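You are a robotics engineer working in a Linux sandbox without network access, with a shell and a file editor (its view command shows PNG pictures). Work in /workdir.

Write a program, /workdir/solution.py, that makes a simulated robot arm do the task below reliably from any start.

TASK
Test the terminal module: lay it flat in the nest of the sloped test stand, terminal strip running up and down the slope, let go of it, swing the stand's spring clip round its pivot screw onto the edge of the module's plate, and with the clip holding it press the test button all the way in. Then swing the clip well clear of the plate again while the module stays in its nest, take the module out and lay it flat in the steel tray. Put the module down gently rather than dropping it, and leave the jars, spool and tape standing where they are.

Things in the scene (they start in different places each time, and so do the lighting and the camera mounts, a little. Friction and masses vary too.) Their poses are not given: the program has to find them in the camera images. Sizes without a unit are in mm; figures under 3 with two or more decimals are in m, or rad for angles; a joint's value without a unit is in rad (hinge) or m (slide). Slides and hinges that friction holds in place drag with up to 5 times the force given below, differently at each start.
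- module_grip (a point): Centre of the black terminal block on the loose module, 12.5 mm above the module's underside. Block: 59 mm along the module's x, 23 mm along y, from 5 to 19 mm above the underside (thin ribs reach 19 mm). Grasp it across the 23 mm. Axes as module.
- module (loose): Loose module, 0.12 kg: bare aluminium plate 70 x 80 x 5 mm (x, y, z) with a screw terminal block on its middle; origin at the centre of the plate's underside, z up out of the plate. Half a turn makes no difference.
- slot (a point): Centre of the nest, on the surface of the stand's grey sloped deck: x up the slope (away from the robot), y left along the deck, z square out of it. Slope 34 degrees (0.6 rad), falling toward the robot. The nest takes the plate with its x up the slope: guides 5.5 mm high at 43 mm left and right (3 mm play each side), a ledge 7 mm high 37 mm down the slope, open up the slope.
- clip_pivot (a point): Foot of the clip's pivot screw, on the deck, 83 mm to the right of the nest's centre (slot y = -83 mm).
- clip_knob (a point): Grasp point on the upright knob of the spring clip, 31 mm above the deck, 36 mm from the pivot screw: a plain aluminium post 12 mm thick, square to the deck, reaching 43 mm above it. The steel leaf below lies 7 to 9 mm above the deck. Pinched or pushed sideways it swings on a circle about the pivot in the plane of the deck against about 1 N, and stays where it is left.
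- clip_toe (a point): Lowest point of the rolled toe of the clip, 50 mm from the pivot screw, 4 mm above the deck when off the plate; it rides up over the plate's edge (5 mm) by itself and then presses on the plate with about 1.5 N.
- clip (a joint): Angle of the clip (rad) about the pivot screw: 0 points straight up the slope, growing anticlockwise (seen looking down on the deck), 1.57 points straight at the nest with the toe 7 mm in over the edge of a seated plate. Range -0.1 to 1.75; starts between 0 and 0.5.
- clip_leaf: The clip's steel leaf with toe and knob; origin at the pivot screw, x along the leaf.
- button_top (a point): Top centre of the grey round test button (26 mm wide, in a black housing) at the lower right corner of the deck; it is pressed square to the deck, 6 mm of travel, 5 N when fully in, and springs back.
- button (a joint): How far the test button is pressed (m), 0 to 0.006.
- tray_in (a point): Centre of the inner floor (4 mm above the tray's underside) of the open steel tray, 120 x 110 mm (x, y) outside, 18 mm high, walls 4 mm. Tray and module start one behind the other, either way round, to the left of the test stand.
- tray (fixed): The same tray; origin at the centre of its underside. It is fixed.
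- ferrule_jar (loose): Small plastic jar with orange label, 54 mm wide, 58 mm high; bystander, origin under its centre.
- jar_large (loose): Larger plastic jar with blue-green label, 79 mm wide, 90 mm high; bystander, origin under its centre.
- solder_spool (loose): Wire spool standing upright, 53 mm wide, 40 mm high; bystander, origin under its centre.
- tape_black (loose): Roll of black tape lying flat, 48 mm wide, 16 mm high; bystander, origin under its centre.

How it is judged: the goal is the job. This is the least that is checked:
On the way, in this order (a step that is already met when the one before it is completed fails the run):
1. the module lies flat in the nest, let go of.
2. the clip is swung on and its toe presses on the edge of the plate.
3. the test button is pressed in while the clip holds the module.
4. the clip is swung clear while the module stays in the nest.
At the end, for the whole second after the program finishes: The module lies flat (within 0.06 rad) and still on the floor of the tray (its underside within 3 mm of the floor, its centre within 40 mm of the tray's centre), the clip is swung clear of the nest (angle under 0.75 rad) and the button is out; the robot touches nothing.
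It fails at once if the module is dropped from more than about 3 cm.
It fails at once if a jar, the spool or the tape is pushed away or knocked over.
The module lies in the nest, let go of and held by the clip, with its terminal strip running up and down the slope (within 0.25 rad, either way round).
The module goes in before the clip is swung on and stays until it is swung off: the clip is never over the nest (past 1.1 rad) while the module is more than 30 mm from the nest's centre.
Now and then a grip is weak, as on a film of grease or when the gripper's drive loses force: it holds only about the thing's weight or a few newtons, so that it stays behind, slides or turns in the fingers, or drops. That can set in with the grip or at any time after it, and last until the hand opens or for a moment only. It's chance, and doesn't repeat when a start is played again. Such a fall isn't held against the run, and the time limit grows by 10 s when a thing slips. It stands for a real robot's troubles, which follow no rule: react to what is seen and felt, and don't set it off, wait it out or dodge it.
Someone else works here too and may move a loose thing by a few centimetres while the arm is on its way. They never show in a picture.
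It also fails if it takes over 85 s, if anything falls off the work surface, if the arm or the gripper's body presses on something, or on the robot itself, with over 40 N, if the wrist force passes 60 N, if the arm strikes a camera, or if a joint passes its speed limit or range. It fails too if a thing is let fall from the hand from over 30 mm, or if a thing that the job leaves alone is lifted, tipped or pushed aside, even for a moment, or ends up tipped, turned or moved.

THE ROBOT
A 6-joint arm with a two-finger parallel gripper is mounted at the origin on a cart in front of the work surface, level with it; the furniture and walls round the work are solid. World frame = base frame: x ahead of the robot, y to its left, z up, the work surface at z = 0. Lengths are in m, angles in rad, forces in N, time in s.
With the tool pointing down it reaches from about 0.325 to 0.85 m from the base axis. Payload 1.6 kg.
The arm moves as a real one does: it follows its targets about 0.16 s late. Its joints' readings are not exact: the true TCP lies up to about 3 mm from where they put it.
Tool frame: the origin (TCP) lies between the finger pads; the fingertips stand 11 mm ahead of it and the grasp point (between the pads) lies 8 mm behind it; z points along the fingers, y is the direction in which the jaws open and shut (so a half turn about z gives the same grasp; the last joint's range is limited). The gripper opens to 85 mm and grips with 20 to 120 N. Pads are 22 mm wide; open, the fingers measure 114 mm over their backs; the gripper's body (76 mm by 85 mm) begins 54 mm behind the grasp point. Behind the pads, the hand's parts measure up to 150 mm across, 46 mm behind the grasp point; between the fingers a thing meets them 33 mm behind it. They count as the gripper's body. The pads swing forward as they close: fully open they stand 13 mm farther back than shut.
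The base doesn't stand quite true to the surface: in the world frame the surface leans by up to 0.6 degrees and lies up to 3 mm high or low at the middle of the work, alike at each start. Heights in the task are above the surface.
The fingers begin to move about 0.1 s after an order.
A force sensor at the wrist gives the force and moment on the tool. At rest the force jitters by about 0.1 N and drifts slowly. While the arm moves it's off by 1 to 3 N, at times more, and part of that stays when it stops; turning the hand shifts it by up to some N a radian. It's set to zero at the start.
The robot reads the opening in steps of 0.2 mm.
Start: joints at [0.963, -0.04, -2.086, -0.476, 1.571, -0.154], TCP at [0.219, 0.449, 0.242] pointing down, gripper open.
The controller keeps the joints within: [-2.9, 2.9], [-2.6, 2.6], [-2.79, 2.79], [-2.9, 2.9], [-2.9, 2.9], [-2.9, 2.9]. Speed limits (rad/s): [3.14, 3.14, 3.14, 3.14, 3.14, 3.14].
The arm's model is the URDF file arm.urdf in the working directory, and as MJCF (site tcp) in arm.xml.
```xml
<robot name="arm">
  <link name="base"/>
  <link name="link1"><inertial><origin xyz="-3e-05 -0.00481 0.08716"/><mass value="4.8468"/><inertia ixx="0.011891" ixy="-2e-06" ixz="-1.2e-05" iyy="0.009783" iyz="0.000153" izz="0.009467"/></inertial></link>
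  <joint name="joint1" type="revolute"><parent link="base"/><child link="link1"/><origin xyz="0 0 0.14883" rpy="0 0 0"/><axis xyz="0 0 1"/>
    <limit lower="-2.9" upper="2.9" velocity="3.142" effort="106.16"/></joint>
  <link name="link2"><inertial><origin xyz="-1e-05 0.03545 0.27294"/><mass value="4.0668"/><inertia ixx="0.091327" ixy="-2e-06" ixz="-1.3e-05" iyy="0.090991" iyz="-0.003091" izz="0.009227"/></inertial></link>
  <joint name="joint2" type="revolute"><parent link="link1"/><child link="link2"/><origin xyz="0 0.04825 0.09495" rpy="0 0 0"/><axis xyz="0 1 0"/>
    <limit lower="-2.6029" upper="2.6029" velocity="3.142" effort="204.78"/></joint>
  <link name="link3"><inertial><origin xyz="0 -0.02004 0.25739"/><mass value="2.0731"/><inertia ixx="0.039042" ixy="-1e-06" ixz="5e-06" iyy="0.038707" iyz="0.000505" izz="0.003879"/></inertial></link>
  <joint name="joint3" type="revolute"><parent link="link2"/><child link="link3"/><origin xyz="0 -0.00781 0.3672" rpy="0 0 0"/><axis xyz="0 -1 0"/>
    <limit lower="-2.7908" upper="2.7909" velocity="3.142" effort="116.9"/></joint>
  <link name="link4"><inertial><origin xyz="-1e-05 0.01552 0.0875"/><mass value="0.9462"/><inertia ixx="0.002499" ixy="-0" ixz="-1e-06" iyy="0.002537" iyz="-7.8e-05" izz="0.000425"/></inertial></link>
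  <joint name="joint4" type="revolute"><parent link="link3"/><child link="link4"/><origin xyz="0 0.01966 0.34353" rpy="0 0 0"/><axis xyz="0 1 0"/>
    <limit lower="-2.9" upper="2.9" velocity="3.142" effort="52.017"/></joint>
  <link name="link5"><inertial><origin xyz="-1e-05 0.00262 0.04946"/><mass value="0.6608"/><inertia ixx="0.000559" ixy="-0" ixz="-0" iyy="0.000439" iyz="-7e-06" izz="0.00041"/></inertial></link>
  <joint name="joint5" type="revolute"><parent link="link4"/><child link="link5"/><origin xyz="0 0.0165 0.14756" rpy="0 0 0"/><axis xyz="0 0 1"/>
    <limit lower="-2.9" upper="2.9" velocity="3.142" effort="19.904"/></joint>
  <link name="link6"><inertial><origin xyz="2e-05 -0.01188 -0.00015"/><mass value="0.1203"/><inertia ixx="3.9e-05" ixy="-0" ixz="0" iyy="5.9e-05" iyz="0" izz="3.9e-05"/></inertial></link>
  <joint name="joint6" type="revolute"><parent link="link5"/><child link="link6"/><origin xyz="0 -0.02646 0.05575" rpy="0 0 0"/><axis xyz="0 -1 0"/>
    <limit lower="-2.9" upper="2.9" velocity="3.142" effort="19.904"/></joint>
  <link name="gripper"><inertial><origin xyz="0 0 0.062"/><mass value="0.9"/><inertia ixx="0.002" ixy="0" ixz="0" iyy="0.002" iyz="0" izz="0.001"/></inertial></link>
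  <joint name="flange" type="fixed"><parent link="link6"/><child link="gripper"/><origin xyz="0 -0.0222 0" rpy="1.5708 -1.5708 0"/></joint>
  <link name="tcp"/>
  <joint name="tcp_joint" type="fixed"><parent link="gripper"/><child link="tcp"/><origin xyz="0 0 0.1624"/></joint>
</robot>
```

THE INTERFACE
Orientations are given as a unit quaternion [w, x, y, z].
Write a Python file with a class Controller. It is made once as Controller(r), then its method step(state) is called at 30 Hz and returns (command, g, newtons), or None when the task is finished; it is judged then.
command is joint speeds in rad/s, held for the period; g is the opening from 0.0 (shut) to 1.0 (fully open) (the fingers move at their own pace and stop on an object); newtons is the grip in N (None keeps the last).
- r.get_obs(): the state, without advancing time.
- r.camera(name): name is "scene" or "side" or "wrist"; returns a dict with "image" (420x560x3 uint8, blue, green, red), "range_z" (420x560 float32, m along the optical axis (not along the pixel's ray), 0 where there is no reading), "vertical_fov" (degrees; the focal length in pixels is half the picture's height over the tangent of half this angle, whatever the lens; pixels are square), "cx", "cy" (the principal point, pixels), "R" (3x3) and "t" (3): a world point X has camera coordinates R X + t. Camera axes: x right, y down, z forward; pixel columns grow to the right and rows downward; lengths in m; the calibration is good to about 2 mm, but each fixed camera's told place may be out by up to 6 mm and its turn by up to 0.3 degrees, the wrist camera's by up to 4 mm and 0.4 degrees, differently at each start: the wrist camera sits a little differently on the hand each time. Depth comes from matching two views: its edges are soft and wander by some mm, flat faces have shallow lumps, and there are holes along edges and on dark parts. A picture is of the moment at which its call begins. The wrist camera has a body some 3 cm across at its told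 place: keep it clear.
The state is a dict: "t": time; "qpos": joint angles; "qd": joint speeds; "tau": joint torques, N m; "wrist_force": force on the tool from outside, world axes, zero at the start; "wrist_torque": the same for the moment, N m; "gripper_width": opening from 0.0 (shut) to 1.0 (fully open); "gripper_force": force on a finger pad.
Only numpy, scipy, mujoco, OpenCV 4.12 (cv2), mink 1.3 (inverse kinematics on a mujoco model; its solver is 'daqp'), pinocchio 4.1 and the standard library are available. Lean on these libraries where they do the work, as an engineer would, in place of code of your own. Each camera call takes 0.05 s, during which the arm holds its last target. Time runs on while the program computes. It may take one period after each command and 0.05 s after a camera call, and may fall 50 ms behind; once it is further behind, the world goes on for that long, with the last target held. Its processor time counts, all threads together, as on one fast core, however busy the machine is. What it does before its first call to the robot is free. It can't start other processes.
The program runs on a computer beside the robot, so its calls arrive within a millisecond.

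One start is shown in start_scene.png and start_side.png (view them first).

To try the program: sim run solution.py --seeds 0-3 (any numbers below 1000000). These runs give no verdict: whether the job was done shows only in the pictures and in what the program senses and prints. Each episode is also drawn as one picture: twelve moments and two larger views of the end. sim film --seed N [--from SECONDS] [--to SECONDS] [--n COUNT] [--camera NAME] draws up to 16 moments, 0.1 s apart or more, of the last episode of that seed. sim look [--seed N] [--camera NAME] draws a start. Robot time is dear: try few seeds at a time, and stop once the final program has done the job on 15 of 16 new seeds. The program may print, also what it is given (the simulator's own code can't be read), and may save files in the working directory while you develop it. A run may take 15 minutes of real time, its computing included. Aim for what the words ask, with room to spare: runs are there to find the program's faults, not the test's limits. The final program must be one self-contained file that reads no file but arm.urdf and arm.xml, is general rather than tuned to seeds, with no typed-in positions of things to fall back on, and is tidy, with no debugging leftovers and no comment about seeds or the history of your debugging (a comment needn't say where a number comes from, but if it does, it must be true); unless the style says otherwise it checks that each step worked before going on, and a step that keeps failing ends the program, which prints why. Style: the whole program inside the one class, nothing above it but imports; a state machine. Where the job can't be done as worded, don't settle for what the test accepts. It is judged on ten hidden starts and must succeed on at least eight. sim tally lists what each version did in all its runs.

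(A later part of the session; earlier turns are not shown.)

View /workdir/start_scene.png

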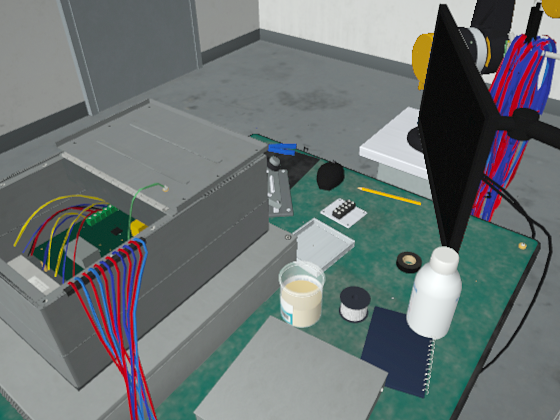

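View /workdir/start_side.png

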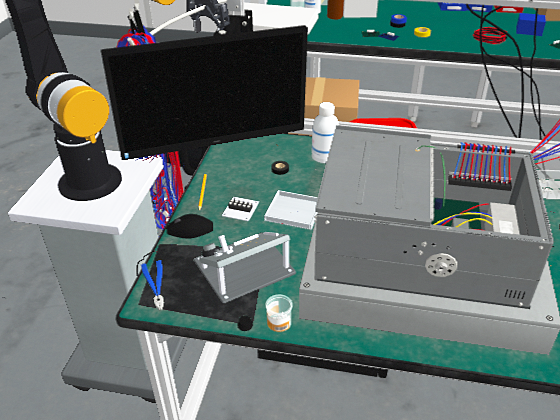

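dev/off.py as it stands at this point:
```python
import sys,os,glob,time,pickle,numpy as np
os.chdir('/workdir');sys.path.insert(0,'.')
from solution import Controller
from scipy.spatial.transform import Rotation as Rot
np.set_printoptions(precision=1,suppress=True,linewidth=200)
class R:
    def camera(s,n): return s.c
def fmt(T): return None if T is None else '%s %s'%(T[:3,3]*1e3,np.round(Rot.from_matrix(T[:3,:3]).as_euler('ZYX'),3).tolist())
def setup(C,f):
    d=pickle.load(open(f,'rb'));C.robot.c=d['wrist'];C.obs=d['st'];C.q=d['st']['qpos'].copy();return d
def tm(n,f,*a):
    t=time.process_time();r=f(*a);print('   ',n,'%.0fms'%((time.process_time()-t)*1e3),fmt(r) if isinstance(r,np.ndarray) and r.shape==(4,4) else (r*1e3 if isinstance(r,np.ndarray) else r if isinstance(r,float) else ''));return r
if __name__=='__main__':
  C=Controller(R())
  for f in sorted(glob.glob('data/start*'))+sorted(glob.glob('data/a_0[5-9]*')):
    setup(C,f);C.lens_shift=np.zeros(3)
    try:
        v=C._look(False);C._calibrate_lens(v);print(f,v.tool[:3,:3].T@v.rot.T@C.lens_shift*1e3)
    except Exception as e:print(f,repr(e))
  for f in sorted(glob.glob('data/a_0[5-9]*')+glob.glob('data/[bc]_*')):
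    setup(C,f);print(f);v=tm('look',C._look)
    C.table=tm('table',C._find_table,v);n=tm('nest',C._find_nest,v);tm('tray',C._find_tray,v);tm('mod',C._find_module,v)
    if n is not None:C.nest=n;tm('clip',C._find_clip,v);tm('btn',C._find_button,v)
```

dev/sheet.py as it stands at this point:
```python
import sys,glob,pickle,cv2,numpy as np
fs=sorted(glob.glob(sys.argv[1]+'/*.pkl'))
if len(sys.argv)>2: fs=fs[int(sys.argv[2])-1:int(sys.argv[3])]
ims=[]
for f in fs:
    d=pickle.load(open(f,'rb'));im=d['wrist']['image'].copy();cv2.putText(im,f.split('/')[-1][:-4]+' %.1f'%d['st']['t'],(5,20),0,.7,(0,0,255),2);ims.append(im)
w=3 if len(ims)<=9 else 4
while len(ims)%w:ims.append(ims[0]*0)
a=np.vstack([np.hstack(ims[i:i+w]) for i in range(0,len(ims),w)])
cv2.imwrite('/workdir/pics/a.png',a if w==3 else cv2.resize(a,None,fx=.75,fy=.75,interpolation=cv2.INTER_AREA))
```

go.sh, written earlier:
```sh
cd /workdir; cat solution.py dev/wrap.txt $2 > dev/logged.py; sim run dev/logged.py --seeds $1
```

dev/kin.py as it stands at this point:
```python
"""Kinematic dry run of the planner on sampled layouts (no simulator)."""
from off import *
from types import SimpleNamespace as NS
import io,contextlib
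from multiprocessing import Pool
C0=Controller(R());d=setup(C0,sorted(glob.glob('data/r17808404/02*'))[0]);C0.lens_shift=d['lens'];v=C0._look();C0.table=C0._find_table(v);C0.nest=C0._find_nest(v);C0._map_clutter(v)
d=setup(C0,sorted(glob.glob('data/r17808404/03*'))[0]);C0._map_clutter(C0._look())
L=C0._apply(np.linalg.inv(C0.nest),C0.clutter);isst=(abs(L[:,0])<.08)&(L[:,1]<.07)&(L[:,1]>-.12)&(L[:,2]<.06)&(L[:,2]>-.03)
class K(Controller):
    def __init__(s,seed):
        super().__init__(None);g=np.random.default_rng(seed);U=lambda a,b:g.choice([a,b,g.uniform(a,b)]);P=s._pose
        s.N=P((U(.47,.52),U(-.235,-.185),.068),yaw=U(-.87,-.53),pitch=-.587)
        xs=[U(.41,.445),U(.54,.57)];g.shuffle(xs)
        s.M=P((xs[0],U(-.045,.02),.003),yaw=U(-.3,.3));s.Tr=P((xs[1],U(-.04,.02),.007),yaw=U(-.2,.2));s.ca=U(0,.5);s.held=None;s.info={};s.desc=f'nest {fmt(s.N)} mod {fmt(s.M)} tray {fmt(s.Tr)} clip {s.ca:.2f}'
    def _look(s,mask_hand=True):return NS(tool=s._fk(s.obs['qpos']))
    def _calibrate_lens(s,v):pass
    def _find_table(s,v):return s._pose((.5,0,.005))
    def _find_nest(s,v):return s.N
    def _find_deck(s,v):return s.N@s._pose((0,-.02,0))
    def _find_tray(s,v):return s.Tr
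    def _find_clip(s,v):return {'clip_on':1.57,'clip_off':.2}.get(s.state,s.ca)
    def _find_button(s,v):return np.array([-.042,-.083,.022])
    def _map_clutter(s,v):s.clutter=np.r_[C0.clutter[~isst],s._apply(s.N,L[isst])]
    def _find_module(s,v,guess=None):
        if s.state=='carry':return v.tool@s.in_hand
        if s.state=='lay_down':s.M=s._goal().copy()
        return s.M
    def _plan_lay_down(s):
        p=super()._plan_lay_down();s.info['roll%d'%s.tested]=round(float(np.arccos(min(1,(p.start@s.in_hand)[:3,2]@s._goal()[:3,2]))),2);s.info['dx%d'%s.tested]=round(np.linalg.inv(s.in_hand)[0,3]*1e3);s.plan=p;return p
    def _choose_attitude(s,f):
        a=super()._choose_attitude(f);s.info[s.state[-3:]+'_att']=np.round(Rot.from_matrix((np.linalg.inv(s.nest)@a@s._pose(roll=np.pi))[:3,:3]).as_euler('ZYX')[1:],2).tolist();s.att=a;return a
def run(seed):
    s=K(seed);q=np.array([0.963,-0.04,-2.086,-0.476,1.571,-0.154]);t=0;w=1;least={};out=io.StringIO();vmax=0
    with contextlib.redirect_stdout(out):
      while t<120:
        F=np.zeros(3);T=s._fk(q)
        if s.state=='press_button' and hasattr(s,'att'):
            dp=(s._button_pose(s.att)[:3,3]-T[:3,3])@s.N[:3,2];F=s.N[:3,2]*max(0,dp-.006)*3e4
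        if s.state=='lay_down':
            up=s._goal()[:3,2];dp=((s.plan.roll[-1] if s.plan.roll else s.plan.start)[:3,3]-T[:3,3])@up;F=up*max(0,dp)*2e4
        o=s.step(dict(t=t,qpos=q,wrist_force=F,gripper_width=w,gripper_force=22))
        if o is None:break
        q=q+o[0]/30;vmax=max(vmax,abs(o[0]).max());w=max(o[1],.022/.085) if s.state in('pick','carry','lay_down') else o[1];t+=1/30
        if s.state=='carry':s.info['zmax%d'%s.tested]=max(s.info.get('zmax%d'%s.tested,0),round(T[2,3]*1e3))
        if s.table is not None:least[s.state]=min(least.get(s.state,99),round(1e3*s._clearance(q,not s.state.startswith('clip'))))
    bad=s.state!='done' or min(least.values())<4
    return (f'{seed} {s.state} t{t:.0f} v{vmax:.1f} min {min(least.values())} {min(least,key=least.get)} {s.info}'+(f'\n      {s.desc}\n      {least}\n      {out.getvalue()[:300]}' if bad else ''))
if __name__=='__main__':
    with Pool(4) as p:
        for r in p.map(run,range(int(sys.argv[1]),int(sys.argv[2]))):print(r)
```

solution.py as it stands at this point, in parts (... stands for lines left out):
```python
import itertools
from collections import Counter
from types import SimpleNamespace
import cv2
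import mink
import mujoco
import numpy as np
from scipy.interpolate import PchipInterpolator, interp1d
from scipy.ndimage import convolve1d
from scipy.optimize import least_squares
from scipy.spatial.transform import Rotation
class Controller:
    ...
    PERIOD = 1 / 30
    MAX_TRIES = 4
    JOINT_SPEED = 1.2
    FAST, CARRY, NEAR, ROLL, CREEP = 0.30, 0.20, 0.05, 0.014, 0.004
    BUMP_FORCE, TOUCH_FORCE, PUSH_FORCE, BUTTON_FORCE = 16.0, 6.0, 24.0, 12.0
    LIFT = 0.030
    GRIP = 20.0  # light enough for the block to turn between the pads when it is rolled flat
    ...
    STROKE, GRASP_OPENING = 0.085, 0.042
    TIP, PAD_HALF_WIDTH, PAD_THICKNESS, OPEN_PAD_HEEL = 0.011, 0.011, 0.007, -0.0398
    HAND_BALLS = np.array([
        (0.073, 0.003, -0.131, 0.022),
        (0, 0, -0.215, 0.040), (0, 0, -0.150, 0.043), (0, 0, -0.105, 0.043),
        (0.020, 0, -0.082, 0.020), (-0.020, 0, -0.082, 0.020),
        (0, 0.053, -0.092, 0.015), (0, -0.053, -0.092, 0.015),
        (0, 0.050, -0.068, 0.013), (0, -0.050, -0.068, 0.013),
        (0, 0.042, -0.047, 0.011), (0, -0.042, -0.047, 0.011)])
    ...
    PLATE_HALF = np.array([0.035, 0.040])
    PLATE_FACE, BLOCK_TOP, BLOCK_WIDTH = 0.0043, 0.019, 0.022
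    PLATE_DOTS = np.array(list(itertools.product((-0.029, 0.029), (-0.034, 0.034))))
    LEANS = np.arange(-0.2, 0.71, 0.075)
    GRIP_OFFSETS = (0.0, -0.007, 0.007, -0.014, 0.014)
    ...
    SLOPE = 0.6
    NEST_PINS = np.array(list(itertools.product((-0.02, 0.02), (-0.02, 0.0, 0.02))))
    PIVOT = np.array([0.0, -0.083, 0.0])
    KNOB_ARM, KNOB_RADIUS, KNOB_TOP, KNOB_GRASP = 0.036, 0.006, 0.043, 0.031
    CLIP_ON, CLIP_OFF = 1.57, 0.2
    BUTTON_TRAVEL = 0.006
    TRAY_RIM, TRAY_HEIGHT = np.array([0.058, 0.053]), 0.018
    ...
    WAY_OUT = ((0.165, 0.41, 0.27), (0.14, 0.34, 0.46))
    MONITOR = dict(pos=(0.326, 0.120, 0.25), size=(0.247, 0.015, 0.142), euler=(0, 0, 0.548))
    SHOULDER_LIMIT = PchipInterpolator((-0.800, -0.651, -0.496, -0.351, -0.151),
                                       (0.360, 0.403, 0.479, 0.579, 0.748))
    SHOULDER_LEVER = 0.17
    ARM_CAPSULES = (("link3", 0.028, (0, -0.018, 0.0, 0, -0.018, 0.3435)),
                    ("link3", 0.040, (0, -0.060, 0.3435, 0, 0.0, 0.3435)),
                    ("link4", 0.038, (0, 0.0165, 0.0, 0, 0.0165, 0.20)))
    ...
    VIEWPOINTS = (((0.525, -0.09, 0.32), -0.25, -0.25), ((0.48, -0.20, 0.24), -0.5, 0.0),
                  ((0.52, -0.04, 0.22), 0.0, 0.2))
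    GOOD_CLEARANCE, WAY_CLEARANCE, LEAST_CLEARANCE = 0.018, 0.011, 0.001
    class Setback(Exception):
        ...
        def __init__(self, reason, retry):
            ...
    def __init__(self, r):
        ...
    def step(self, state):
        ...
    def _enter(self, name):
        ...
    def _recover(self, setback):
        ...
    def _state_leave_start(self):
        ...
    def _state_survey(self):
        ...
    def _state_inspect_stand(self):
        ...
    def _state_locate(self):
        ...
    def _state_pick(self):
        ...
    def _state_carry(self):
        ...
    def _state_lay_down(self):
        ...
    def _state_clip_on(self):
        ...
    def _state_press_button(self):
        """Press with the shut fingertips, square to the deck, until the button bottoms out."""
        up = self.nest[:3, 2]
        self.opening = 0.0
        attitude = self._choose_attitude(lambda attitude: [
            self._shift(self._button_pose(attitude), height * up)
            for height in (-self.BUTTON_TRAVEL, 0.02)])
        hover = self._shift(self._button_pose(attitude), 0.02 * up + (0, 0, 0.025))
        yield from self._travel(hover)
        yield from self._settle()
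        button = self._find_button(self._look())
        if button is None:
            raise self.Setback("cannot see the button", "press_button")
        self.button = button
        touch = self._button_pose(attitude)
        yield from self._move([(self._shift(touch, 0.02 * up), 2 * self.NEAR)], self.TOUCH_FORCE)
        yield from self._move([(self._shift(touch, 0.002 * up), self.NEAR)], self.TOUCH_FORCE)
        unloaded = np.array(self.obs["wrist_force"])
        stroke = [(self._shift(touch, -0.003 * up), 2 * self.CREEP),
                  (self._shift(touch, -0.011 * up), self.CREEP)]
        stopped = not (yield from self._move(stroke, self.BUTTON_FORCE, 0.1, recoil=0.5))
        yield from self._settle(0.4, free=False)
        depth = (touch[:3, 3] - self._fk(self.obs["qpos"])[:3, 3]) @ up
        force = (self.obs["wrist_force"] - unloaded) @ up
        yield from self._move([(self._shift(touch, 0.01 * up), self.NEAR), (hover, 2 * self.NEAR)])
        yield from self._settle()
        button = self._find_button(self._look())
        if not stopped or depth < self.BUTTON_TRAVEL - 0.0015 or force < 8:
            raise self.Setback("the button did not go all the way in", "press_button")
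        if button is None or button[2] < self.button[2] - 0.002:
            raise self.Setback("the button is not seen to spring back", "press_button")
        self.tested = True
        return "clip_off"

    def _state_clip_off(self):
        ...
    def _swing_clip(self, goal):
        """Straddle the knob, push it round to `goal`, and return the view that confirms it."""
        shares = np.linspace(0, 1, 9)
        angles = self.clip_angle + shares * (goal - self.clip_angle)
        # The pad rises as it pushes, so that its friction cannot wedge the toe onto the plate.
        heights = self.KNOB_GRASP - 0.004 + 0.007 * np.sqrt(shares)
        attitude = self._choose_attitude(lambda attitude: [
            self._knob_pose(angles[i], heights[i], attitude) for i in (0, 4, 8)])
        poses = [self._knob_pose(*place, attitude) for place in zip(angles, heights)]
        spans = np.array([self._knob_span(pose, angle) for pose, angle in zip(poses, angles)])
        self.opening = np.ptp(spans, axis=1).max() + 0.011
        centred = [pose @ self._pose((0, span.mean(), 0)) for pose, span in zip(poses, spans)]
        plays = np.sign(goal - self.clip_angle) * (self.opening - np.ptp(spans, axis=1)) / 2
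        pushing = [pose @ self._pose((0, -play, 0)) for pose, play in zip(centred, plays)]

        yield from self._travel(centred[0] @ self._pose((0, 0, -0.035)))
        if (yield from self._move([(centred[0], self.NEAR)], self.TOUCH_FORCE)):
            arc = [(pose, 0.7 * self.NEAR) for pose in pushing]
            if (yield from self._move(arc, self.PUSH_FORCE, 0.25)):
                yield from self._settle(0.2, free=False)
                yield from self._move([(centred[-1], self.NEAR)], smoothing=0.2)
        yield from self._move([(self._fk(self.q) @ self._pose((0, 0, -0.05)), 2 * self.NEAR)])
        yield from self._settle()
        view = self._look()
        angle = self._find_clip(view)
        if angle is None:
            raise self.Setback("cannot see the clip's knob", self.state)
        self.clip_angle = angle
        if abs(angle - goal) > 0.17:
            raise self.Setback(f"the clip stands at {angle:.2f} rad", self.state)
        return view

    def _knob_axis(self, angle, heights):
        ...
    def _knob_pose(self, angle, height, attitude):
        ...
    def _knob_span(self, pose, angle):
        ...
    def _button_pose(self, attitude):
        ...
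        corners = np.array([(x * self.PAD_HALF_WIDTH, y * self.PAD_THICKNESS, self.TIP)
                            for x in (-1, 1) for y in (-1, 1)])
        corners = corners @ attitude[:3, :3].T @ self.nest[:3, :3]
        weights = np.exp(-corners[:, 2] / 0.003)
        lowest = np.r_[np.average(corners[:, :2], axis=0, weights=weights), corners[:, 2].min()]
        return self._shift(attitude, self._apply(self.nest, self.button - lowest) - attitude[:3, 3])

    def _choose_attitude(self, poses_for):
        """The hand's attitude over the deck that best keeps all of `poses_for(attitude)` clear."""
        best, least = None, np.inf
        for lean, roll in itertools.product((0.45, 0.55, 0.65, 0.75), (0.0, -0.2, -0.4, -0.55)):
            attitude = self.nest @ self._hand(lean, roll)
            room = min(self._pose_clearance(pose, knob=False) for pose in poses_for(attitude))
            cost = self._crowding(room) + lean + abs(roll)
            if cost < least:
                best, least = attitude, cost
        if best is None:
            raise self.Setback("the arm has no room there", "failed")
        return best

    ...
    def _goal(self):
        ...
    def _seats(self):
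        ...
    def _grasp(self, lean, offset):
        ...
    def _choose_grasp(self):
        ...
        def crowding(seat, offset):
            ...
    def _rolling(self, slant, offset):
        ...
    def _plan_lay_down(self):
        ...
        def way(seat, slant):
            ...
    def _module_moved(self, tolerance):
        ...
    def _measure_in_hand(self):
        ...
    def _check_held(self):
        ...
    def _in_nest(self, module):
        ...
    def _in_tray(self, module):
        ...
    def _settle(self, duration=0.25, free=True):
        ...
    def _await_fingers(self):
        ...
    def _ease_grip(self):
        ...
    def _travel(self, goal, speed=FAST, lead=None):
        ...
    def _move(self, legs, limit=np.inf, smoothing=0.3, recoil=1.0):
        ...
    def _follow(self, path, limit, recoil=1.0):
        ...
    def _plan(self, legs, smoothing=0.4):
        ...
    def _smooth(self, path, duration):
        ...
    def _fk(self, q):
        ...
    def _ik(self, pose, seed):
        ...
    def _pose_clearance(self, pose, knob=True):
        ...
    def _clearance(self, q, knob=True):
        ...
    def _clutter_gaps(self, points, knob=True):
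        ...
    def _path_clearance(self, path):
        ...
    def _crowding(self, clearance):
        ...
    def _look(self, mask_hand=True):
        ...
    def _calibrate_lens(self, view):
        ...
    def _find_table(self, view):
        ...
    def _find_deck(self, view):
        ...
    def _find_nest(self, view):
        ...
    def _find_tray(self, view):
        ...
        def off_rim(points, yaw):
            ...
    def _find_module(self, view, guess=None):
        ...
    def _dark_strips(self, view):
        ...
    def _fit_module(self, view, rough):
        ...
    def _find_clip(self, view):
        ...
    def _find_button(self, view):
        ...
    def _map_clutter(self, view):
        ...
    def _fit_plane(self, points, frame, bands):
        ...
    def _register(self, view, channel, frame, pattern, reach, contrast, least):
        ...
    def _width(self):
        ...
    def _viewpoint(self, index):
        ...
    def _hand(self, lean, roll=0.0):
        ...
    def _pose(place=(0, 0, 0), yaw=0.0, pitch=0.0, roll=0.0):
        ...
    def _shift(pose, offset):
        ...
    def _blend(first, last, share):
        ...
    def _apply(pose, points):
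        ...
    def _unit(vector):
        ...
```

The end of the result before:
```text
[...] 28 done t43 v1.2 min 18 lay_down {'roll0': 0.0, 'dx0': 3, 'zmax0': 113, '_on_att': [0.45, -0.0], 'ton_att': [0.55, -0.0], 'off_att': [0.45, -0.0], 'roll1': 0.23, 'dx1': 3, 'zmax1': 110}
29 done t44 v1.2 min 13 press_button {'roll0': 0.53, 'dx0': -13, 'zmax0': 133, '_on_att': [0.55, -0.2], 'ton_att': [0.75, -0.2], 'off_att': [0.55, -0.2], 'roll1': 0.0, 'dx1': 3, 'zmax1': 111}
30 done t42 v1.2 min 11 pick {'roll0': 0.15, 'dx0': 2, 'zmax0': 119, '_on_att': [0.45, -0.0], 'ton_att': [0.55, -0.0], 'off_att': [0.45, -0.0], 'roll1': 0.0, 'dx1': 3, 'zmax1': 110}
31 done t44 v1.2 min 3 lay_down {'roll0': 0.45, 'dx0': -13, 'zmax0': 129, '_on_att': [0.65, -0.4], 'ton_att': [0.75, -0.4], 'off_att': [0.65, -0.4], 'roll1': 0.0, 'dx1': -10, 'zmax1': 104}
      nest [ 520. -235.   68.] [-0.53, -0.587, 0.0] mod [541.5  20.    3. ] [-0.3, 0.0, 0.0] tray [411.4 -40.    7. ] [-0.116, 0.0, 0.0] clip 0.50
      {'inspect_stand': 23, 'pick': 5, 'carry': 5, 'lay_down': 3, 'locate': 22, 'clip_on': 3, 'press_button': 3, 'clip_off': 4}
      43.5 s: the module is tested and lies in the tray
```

```bash
cd /workdir; cat > dev/cage.py <<'E'
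from off import *
s=Controller(R());s.nest=s._pose((.5,-.2,.068),yaw=-.7,pitch=-.587)
for lean in(.45,.55,.65,.75):
  for roll in(0,-.2,-.4,-.55):
    row=[]
    for a0,goal in((0.1,1.57),(1.55,.2)):
        att=s.nest@s._hand(lean,roll);sh=np.linspace(0,1,9);an=a0+sh*(goal-a0);he=s.KNOB_GRASP-.004+.007*np.sqrt(sh)
        poses=[s._knob_pose(*p,att) for p in zip(an,he)];sp=np.array([s._knob_span(p,a) for p,a in zip(poses,an)]);w=np.ptp(sp,axis=1).max()+.011
        cen=[p@s._pose((0,x.mean(),0)) for p,x in zip(poses,sp)];pl=np.sign(goal-a0)*(w-np.ptp(sp,axis=1))/2;pu=[p@s._pose((0,-x,0)) for p,x in zip(cen,pl)]
        pts=np.array([(x*a,y*(w/2+b),z) for x in(-1,1) for y in(-1,1) for a,b,z in((.011,.007,.010),(.0065,.0135,.006),(.011,0,.01))])
        low=min(s._apply(np.linalg.inv(s.nest)@p,pts)[:,2].min() for p in pu+[cen[0],cen[-1]])
        # knob top depth behind the tip, tool-x of the knob's top and of its axis at the tip plane
        xs=[s._apply(np.linalg.inv(p),s._knob_axis(a,[.043,h-.004])) for p,a,h in zip(pu,an,he)]
        row.append('w%.0f low%.0f depth%.0f x%.0f'%(w*1e3,low*1e3,min(11-x[0,2]*1e3 for x in xs),max(abs(x[:,0]).max() for x in xs)*1e3))
    print(lean,roll,row)
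E
python dev/cage.py
```

```text
0.45 0 ['w29 low18 depth13 x7', 'w32 low12 depth13 x4']
0.45 -0.2 ['w29 low15 depth13 x7', 'w31 low10 depth13 x5']
0.45 -0.4 ['w29 low11 depth12 x7', 'w30 low10 depth12 x7']
0.45 -0.55 ['w32 low7 depth12 x8', 'w29 low10 depth12 x9']
0.55 0 ['w30 low17 depth13 x8', 'w34 low9 depth13 x5']
0.55 -0.2 ['w30 low14 depth13 x9', 'w33 low8 depth13 x6']
0.55 -0.4 ['w29 low11 depth12 x9', 'w32 low8 depth12 x7']
0.55 -0.55 ['w32 low7 depth12 x9', 'w31 low8 depth12 x9']
0.65 0 ['w32 low16 depth12 x10', 'w36 low6 depth12 x5']
0.65 -0.2 ['w31 low14 depth12 x10', 'w35 low5 depth12 x6']
0.65 -0.4 ['w31 low10 depth12 x10', 'w34 low5 depth12 x8']
0.65 -0.55 ['w31 low8 depth11 x10', 'w32 low7 depth11 x10']
0.75 0 ['w33 low13 depth12 x11', 'w38 low2 depth12 x6']
0.75 -0.2 ['w33 low13 depth11 x11', 'w37 low2 depth11 x7']
0.75 -0.4 ['w32 low10 depth11 x11', 'w35 low3 depth11 x8']
0.75 -0.55 ['w31 low8 depth11 x11', 'w33 low5 depth11 x10']
```

```bash
cd /workdir; python - <<'E'
s=open('solution.py').read()
def rep(a,b):
    global s
    assert s.count(a)==1,(s.count(a),a)
    s=s.replace(a,b)
rep("self.KNOB_GRASP - 0.004 + 0.007 * np.sqrt(shares)","self.KNOB_GRASP + 0.005 * np.sqrt(shares)")
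rep("""self._choose_attitude(lambda attitude: [
            self._knob_pose""","""self._choose_attitude((0.45, 0.55, 0.65), lambda attitude: [
            self._knob_pose""")
rep("""self._choose_attitude(lambda attitude: [
            self._shift""","""self._choose_attitude((0.45, 0.55, 0.65, 0.75), lambda attitude: [
            self._shift""")
rep("def _choose_attitude(self, poses_for):","def _choose_attitude(self, leans, poses_for):")
rep("itertools.product((0.45, 0.55, 0.65, 0.75), (0.0","itertools.product(leans, (0.0")
rep("self._crowding(room) + lean + abs(roll)","self._crowding(room) + 4 * (lean + abs(roll))")
open('solution.py','w').write(s)
k=open('dev/kin.py').read().replace("def _choose_attitude(s,f):","def _choose_attitude(s,l,f):").replace("super()._choose_attitude(f)","super()._choose_attitude(l,f)")
open('dev/kin.py','w').write(k)
w=open('dev/wrap.txt').read()
w+='''    def _choose_attitude(s, l, f):
        a = super()._choose_attitude(l, f); print('     attitude', np.round(Rotation.from_matrix((np.linalg.inv(s.nest) @ a @ s._pose(roll=np.pi))[:3, :3]).as_euler('ZYX')[1:], 2).tolist()); return a
'''
open('dev/wrap.txt','w').write(w)
E
bash dev/go.sh 20-23
```

```text
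seed 20: ran (49.33 s, 0.62 s of it while the program computed)
  peaks (forces smoothed over 0.04 s; joint_speed as a share of its limit): {'wrist_N': 16.67, 'joint_speed': 0.37}; upsets: ['module was moved 26 mm at 6.0 s']
  printed:
    /workdir/data/r18468695
    3.4 leave_start [clr 1000 Fmax 6] 
    3.8 survey [clr 1000 Fmax 4] lens [-0.4 -0.7  0.6] tray [555.2 -15.7   5.9] [-0.043, 0.014, 0.004] mod [426.7 -39.9   4.2] [0.353, 0.011, 0.014]
    5.5 inspect_stand [clr 39 Fmax 7] nest [ 485.7 -218.1   67.8] [-0.681, -0.583, 0.001] clip 0.04 btn [-41.7 -83.3  21.7]
    7.2 s, pick: the module is not where it was; going on with locate
    7.2 pick [clr 39 Fmax 7] 
    8.9 locate [clr 32 Fmax 6] in goal [-188.3  100.8   48.7] [1.113, 0.294, 0.53]
    12.2 pick [clr 36 Fmax 6] tool in module [ 3.5  0.  23. ] [0.0, 0.7, 3.142] w 21.9
    14.3 carry [clr 33 Fmax 7] tool in module [ 3.5 -0.1 23. ] [-0.0, 0.696, -3.139] w 21.9
    17.5 lay_down [clr 16 Fmax 11] in goal [0.1 0.2 0.1] [0.001, -0.002, -0.001]
    17.8 locate [clr 37 Fmax 6] in goal [-1.5  0.7  0.1] [-0.001, -0.002, 0.001]
         attitude [0.55, -0.0]
    23.3 clip_on [clr 15 Fmax 7] clip 1.53
         attitude [0.65, -0.0]
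    30.6 press_button [clr 13 Fmax 15] 
         attitude [0.55, -0.0]
    37.1 clip_off [clr 17 Fmax 6] clip 0.22
    37.4 locate [clr 40 Fmax 5] in goal [ -63.2 -203.1   61.1] [-0.641, -0.595, 0.007]
    40.5 pick [clr 16 Fmax 8] tool in module [ 3.2  0.  22.9] [0.0, 0.625, 3.142] w 22.1
    42.7 carry [clr 11 Fmax 7] tool in module [ 2.5  0.  22.9] [-0.002, 0.622, -3.14] w 22.1
    47.2 lay_down [clr 16 Fmax 9] in goal [-6.2  0.   1.6] [0.001, 0.001, 0.005]
    48.0 s: the module is tested and lies in the tray
    48.0 locate [clr 15 Fmax 5] in goal [-6.6  0.3  1.5] [-0.002, -0.003, 0.005]
seed 21: ran (57.63 s, 0.74 s of it while the program computed)
  peaks (forces smoothed over 0.04 s; joint_speed as a share of its limit): {'wrist_N': 26.56, 'joint_speed': 0.38}
  printed:
    /workdir/data/r18468694
    3.4 leave_start [clr 1000 Fmax 5] 
    3.8 survey [clr 1000 Fmax 2] lens [-0.   0.3  0.5] tray [561.8  -4.8   5.3] [0.048, 0.011, -0.003] mod [432.9  12.4   3.2] [-0.26, 0.011, -0.004]
    5.5 inspect_stand [clr 34 Fmax 4] nest [ 515.5 -213.2   67. ] [-0.808, -0.589, -0.007] clip 0.11 btn [-41.7 -84.1  22. ]
    9.2 pick [clr 34 Fmax 6] tool in module [ 3.2  0.  22.9] [0.0, 0.625, 3.142] w 22.1
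    11.4 carry [clr 27 Fmax 5] tool in module [ 1.4  1.9 22.9] [-0.066, 0.626, -3.14] w 22.1
    15.6 lay_down [clr 11 Fmax 27] in goal [-4.5  2.3  4.2] [-0.063, 0.1, -0.003]
    15.8 locate [clr 33 Fmax 2] in goal [-146.3    4.3   21. ] [-0.169, 0.59, -0.095]
    18.9 pick [clr 16 Fmax 5] tool in module [-11.5   0.   22.3] [0.0, 0.475, 3.142] w 22.1
    20.6 carry [clr 16 Fmax 4] tool in module [-11.4   0.6  22.4] [-0.007, 0.475, 3.141] w 22.1
    24.6 lay_down [clr 11 Fmax 16] in goal [0.2 0.5 0.7] [-0.006, -0.002, -0.0]
    24.9 locate [clr 33 Fmax 3] in goal [-1.4  0.5  0.6] [0.001, -0.001, 0.001]
         attitude [0.55, -0.0]
    30.4 clip_on [clr 13 Fmax 5] clip 1.50
         attitude [0.65, -0.0]
    37.6 press_button [clr 12 Fmax 18] 
         attitude [0.55, -0.0]
    44.0 clip_off [clr 14 Fmax 13] clip 0.20
    44.3 locate [clr 37 Fmax 1] in goal [ -58.3 -204.2   59.9] [-0.858, -0.595, -0.001]
    47.4 pick [clr 11 Fmax 8] tool in module [-3.8  0.  22.9] [0.0, 0.625, 3.142] w 22.1
    49.6 carry [clr 11 Fmax 7] tool in module [-4.3  0.6 22.9] [-0.007, 0.625, 3.141] w 22.1
    55.5 lay_down [clr 18 Fmax 16] in goal [ 2.5 -1.7  4. ] [0.003, -0.312, -0.006]
    56.3 s: the module is tested and lies in the tray
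    56.3 locate [clr 30 Fmax 3] in goal [-2.4 -1.2  2. ] [-0.003, -0.004, 0.006]
seed 22: stopped at 0.00 s: the program stopped with an error, or used up its computing time (0.0 s)
  peaks (forces smoothed over 0.04 s; joint_speed as a share of its limit): {'wrist_N': 0.0, 'joint_speed': 0.0}
  printed:
    Traceback (most recent call last):
      File "/workdir/dev/logged.py", line 972, in __init__
        s.dir = '/workdir/data/r%d' % (time.time() * 1000 % 1e8); os.makedirs(s.dir); print(s.dir); s.n = 0
                                                                  ~~~~~~~~~~~^^^^^^^
    FileExistsError: [Errno 17] File exists: '/workdir/data/r18468694'
seed 23: stopped at 0.00 s: the program stopped with an error, or used up its computing time (0.0 s)
  peaks (forces smoothed over 0.04 s; joint_speed as a share of its limit): {'wrist_N': 0.0, 'joint_speed': 0.0}
  printed:
    Traceback (most recent call last):
      File "/workdir/dev/logged.py", line 972, in __init__
        s.dir = '/workdir/data/r%d' % (time.time() * 1000 % 1e8); os.makedirs(s.dir); print(s.dir); s.n = 0
                                                                  ~~~~~~~~~~~^^^^^^^
    FileExistsError: [Errno 17] File exists: '/workdir/data/r18468694'
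seed 20 drawn, picture: /workdir/pics/film_28_20.png
seed 21 drawn, picture: /workdir/pics/film_28_21.png
4 run
```

```bash
cd /workdir; sed -i "s|s.dir = '/workdir/data/r%d' % (time.time() \* 1000 % 1e8); os.makedirs(s.dir)|import tempfile; s.dir = tempfile.mkdtemp(prefix='r', dir='/workdir/data'); os.chmod(s.dir, 0o777)|" dev/wrap.txt; D=data/r18468694; ls $D; sed 's/tau.*//' $D/log.txt | awk '$1>50.6 && $1<55' | awk 'NR%3==0'; mkdir -p /tmp/s; rm -f /tmp/s/*; cp $D/0[5-9]* $D/10* $D/2[5-9]* /tmp/s; cp data/r18468695/04* /tmp/s/99_s20.pkl; python dev/sheet.py /tmp/s
```

View /workdir/pics/a.png

```text
01_survey.pkl
02_survey.pkl
03_inspect_stand.pkl
04_pick.pkl
05_pick.pkl
06_carry.pkl
07_lay_down.pkl
08_lay_down.pkl
09_lay_down.pkl
10_locate.pkl
11_pick.pkl
12_pick.pkl
13_carry.pkl
14_lay_down.pkl
15_locate.pkl
16_clip_on.pkl
17_press_button.pkl
18_press_button.pkl
19_clip_off.pkl
20_locate.pkl
21_pick.pkl
22_pick.pkl
23_carry.pkl
24_lay_down.pkl
25_lay_down.pkl
26_lay_down.pkl
27_locate.pkl
clutter.pk
log.txt
50.69 lay_down [540.2  -5.   39.6] [540.   -5.2  39.4] F [-0.4 -0.7 -1.6] w 22.1 g 23.6 
50.79 lay_down [540.3  -5.1  39.3] [540.   -5.2  39.4] F [-0.4 -0.8 -1.9] w 22.1 g 23.6 
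50.89 lay_down [540.3  -5.2  39.3] [540.   -5.2  39.4] F [-0.3 -1.  -1.7] w 22.5 g 10.2 
50.99 lay_down [540.3  -5.2  39.2] [540.   -5.2  39.4] F [-0.4 -0.9 -1.8] w 22.5 g 9.7 
51.09 lay_down [540.3  -5.3  39.2] [540.   -5.2  38.5] F [-0.4 -0.8 -1.8] w 22.5 g 9.7 
51.19 lay_down [540.3  -5.3  38.8] [540.   -5.2  37.1] F [-0.  -0.7 -1.7] w 22.5 g 9.7 
51.29 lay_down [540.4  -5.3  37.9] [540.6  -5.1  36. ] F [-0.2 -0.7  0.8] w 22.5 g 9.9 
51.39 lay_down [540.9  -5.3  37.1] [541.7  -5.1  35.2] F [ 0.6 -0.8  3.1] w 22.5 g 10.2 
51.49 lay_down [540.5  -5.3  35.4] [542.9  -5.   34.4] F [-0.4 -1.4  2.1] w 22.5 g 10.2 
51.59 lay_down [541.3  -5.3  34.3] [544.   -5.   33.5] F [-0.5 -0.4  2.3] w 22.5 g 10.1 
51.69 lay_down [542.3  -5.5  33.3] [545.   -4.9  32.6] F [-0.2 -0.6  1.4] w 22.5 g 10.1 
51.79 lay_down [543.7  -5.7  32.7] [546.1  -4.9  31.7] F [-0.9 -0.7  1.9] w 22.5 g 10.1 
51.89 lay_down [545.   -5.6  31.9] [547.   -4.8  30.7] F [-0.4 -0.9  1.5] w 22.5 g 10.1 
51.99 lay_down [546.2  -5.5  31.1] [548.   -4.8  29.7] F [-0.9 -1.1  1.8] w 22.5 g 10.2 
52.09 lay_down [547.3  -5.3  30.2] [548.3  -4.8  29.4] F [-1.1 -1.   1.5] w 22.5 g 10.2 
52.19 lay_down [548.4  -5.3  29.9] [548.3  -4.8  29.3] F [-1.5 -1.   6. ] w 22.5 g 10.6 
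52.29 lay_down [549.   -5.4  29.9] [548.3  -4.8  29. ] F [-2.  -0.8  7.1] w 22.5 g 10.7 
52.39 lay_down [549.3  -5.4  29.9] [548.3  -4.8  28.6] F [-2.4 -0.7  8.6] w 22.5 g 10.8 
52.49 lay_down [549.6  -5.4  29.8] [548.3  -4.8  28.2] F [-2.4 -0.5 10.7] w 22.5 g 11.0 
52.59 lay_down [549.9  -5.5  29.8] [548.3  -4.8  27.8] F [-2.8 -0.3 12.9] w 22.5 g 11.2 
52.69 lay_down [550.3  -5.6  29.8] [550.2  -5.6  29.8] F [-3.7 -0.4 15.5] w 22.5 g 11.4 
52.79 lay_down [550.5  -5.6  29.8] [550.2  -5.6  29.8] F [-2.5 -0.5  9.1] w 22.5 g 10.8 
52.94 lay_down [550.7  -5.6  29.9] [550.2  -5.6  29.8] F [-1.4 -0.7  4.9] w 22.5 g 10.5 
53.04 lay_down [550.8  -5.6  29.9] [550.2  -5.6  29.5] F [-1.8 -0.8  5.3] w 22.5 g 10.5 
53.14 lay_down [550.8  -5.7  29.8] [550.2  -5.6  29.1] F [-1.8 -0.6  6.8] w 22.5 g 10.6 
53.24 lay_down [551.   -5.7  29.8] [550.2  -5.6  28.7] F [-2.4 -0.7  8.7] w 22.5 g 10.8 
53.34 lay_down [551.3  -5.7  29.8] [550.2  -5.6  28.3] F [-3.  -0.6 11.6] w 22.5 g 11.1 
53.44 lay_down [551.7  -5.8  29.8] [551.6  -5.8  29.8] F [-3.3 -0.2 12.7] w 22.5 g 11.2 
53.54 lay_down [551.9  -5.9  29.8] [551.6  -5.8  29.8] F [-2.1 -0.6  7.9] w 22.5 g 10.8 
53.69 lay_down [552.1  -5.9  29.8] [551.6  -5.8  29.8] F [-1.5 -0.8  5.2] w 22.5 g 10.5 
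53.79 lay_down [552.1  -5.9  29.8] [551.5  -5.8  29.5] F [-1.7 -0.9  5.2] w 22.5 g 10.5 
53.89 lay_down [552.2  -5.9  29.8] [551.5  -5.8  29.1] F [-2.1 -0.4  6.5] w 22.5 g 10.6 
53.99 lay_down [552.4  -5.9  29.8] [551.5  -5.8  28.7] F [-2.4 -0.6  8. ] w 22.5 g 10.8 
54.09 lay_down [552.7  -6.   29.8] [551.5  -5.8  28.3] F [-2.7 -0.5 10.2] w 22.5 g 11.0 
54.19 lay_down [553.   -6.   29.7] [552.3  -5.9  28.9] F [-3.4 -0.2 12.4] w 22.5 g 11.2 
54.29 lay_down [553.3  -6.1  29.7] [553.   -6.   29.7] F [-2.8 -0.4 10.4] w 22.5 g 11.0 
54.39 lay_down [553.5  -6.1  29.8] [553.   -6.   29.7] F [-1.9 -1.   5.8] w 22.5 g 10.6 
54.54 lay_down [553.6  -6.1  29.8] [553.   -6.   29.7] F [-1.5 -1.2  4.6] w 22.5 g 10.5 
54.64 lay_down [553.4  -5.8  29.4] [553.   -6.   29.7] F [-0.1 -0.7 -0.3] w 35.7 g 0.0 
54.74 lay_down [553.4  -5.9  29.3] [553.   -6.   29.7] F [-0.4 -0.9 -0.2] w 42.1 g 0.0 
54.84 lay_down [553.4  -6.   29.3] [553.   -6.   29.8] F [-0.2 -0.8 -0.2] w 42.1 g 0.0 
54.94 lay_down [553.4  -6.   29.3] [553.1  -6.   30.9] F [-0.3 -0.9 -0.2] w 42.1 g 0.0
```

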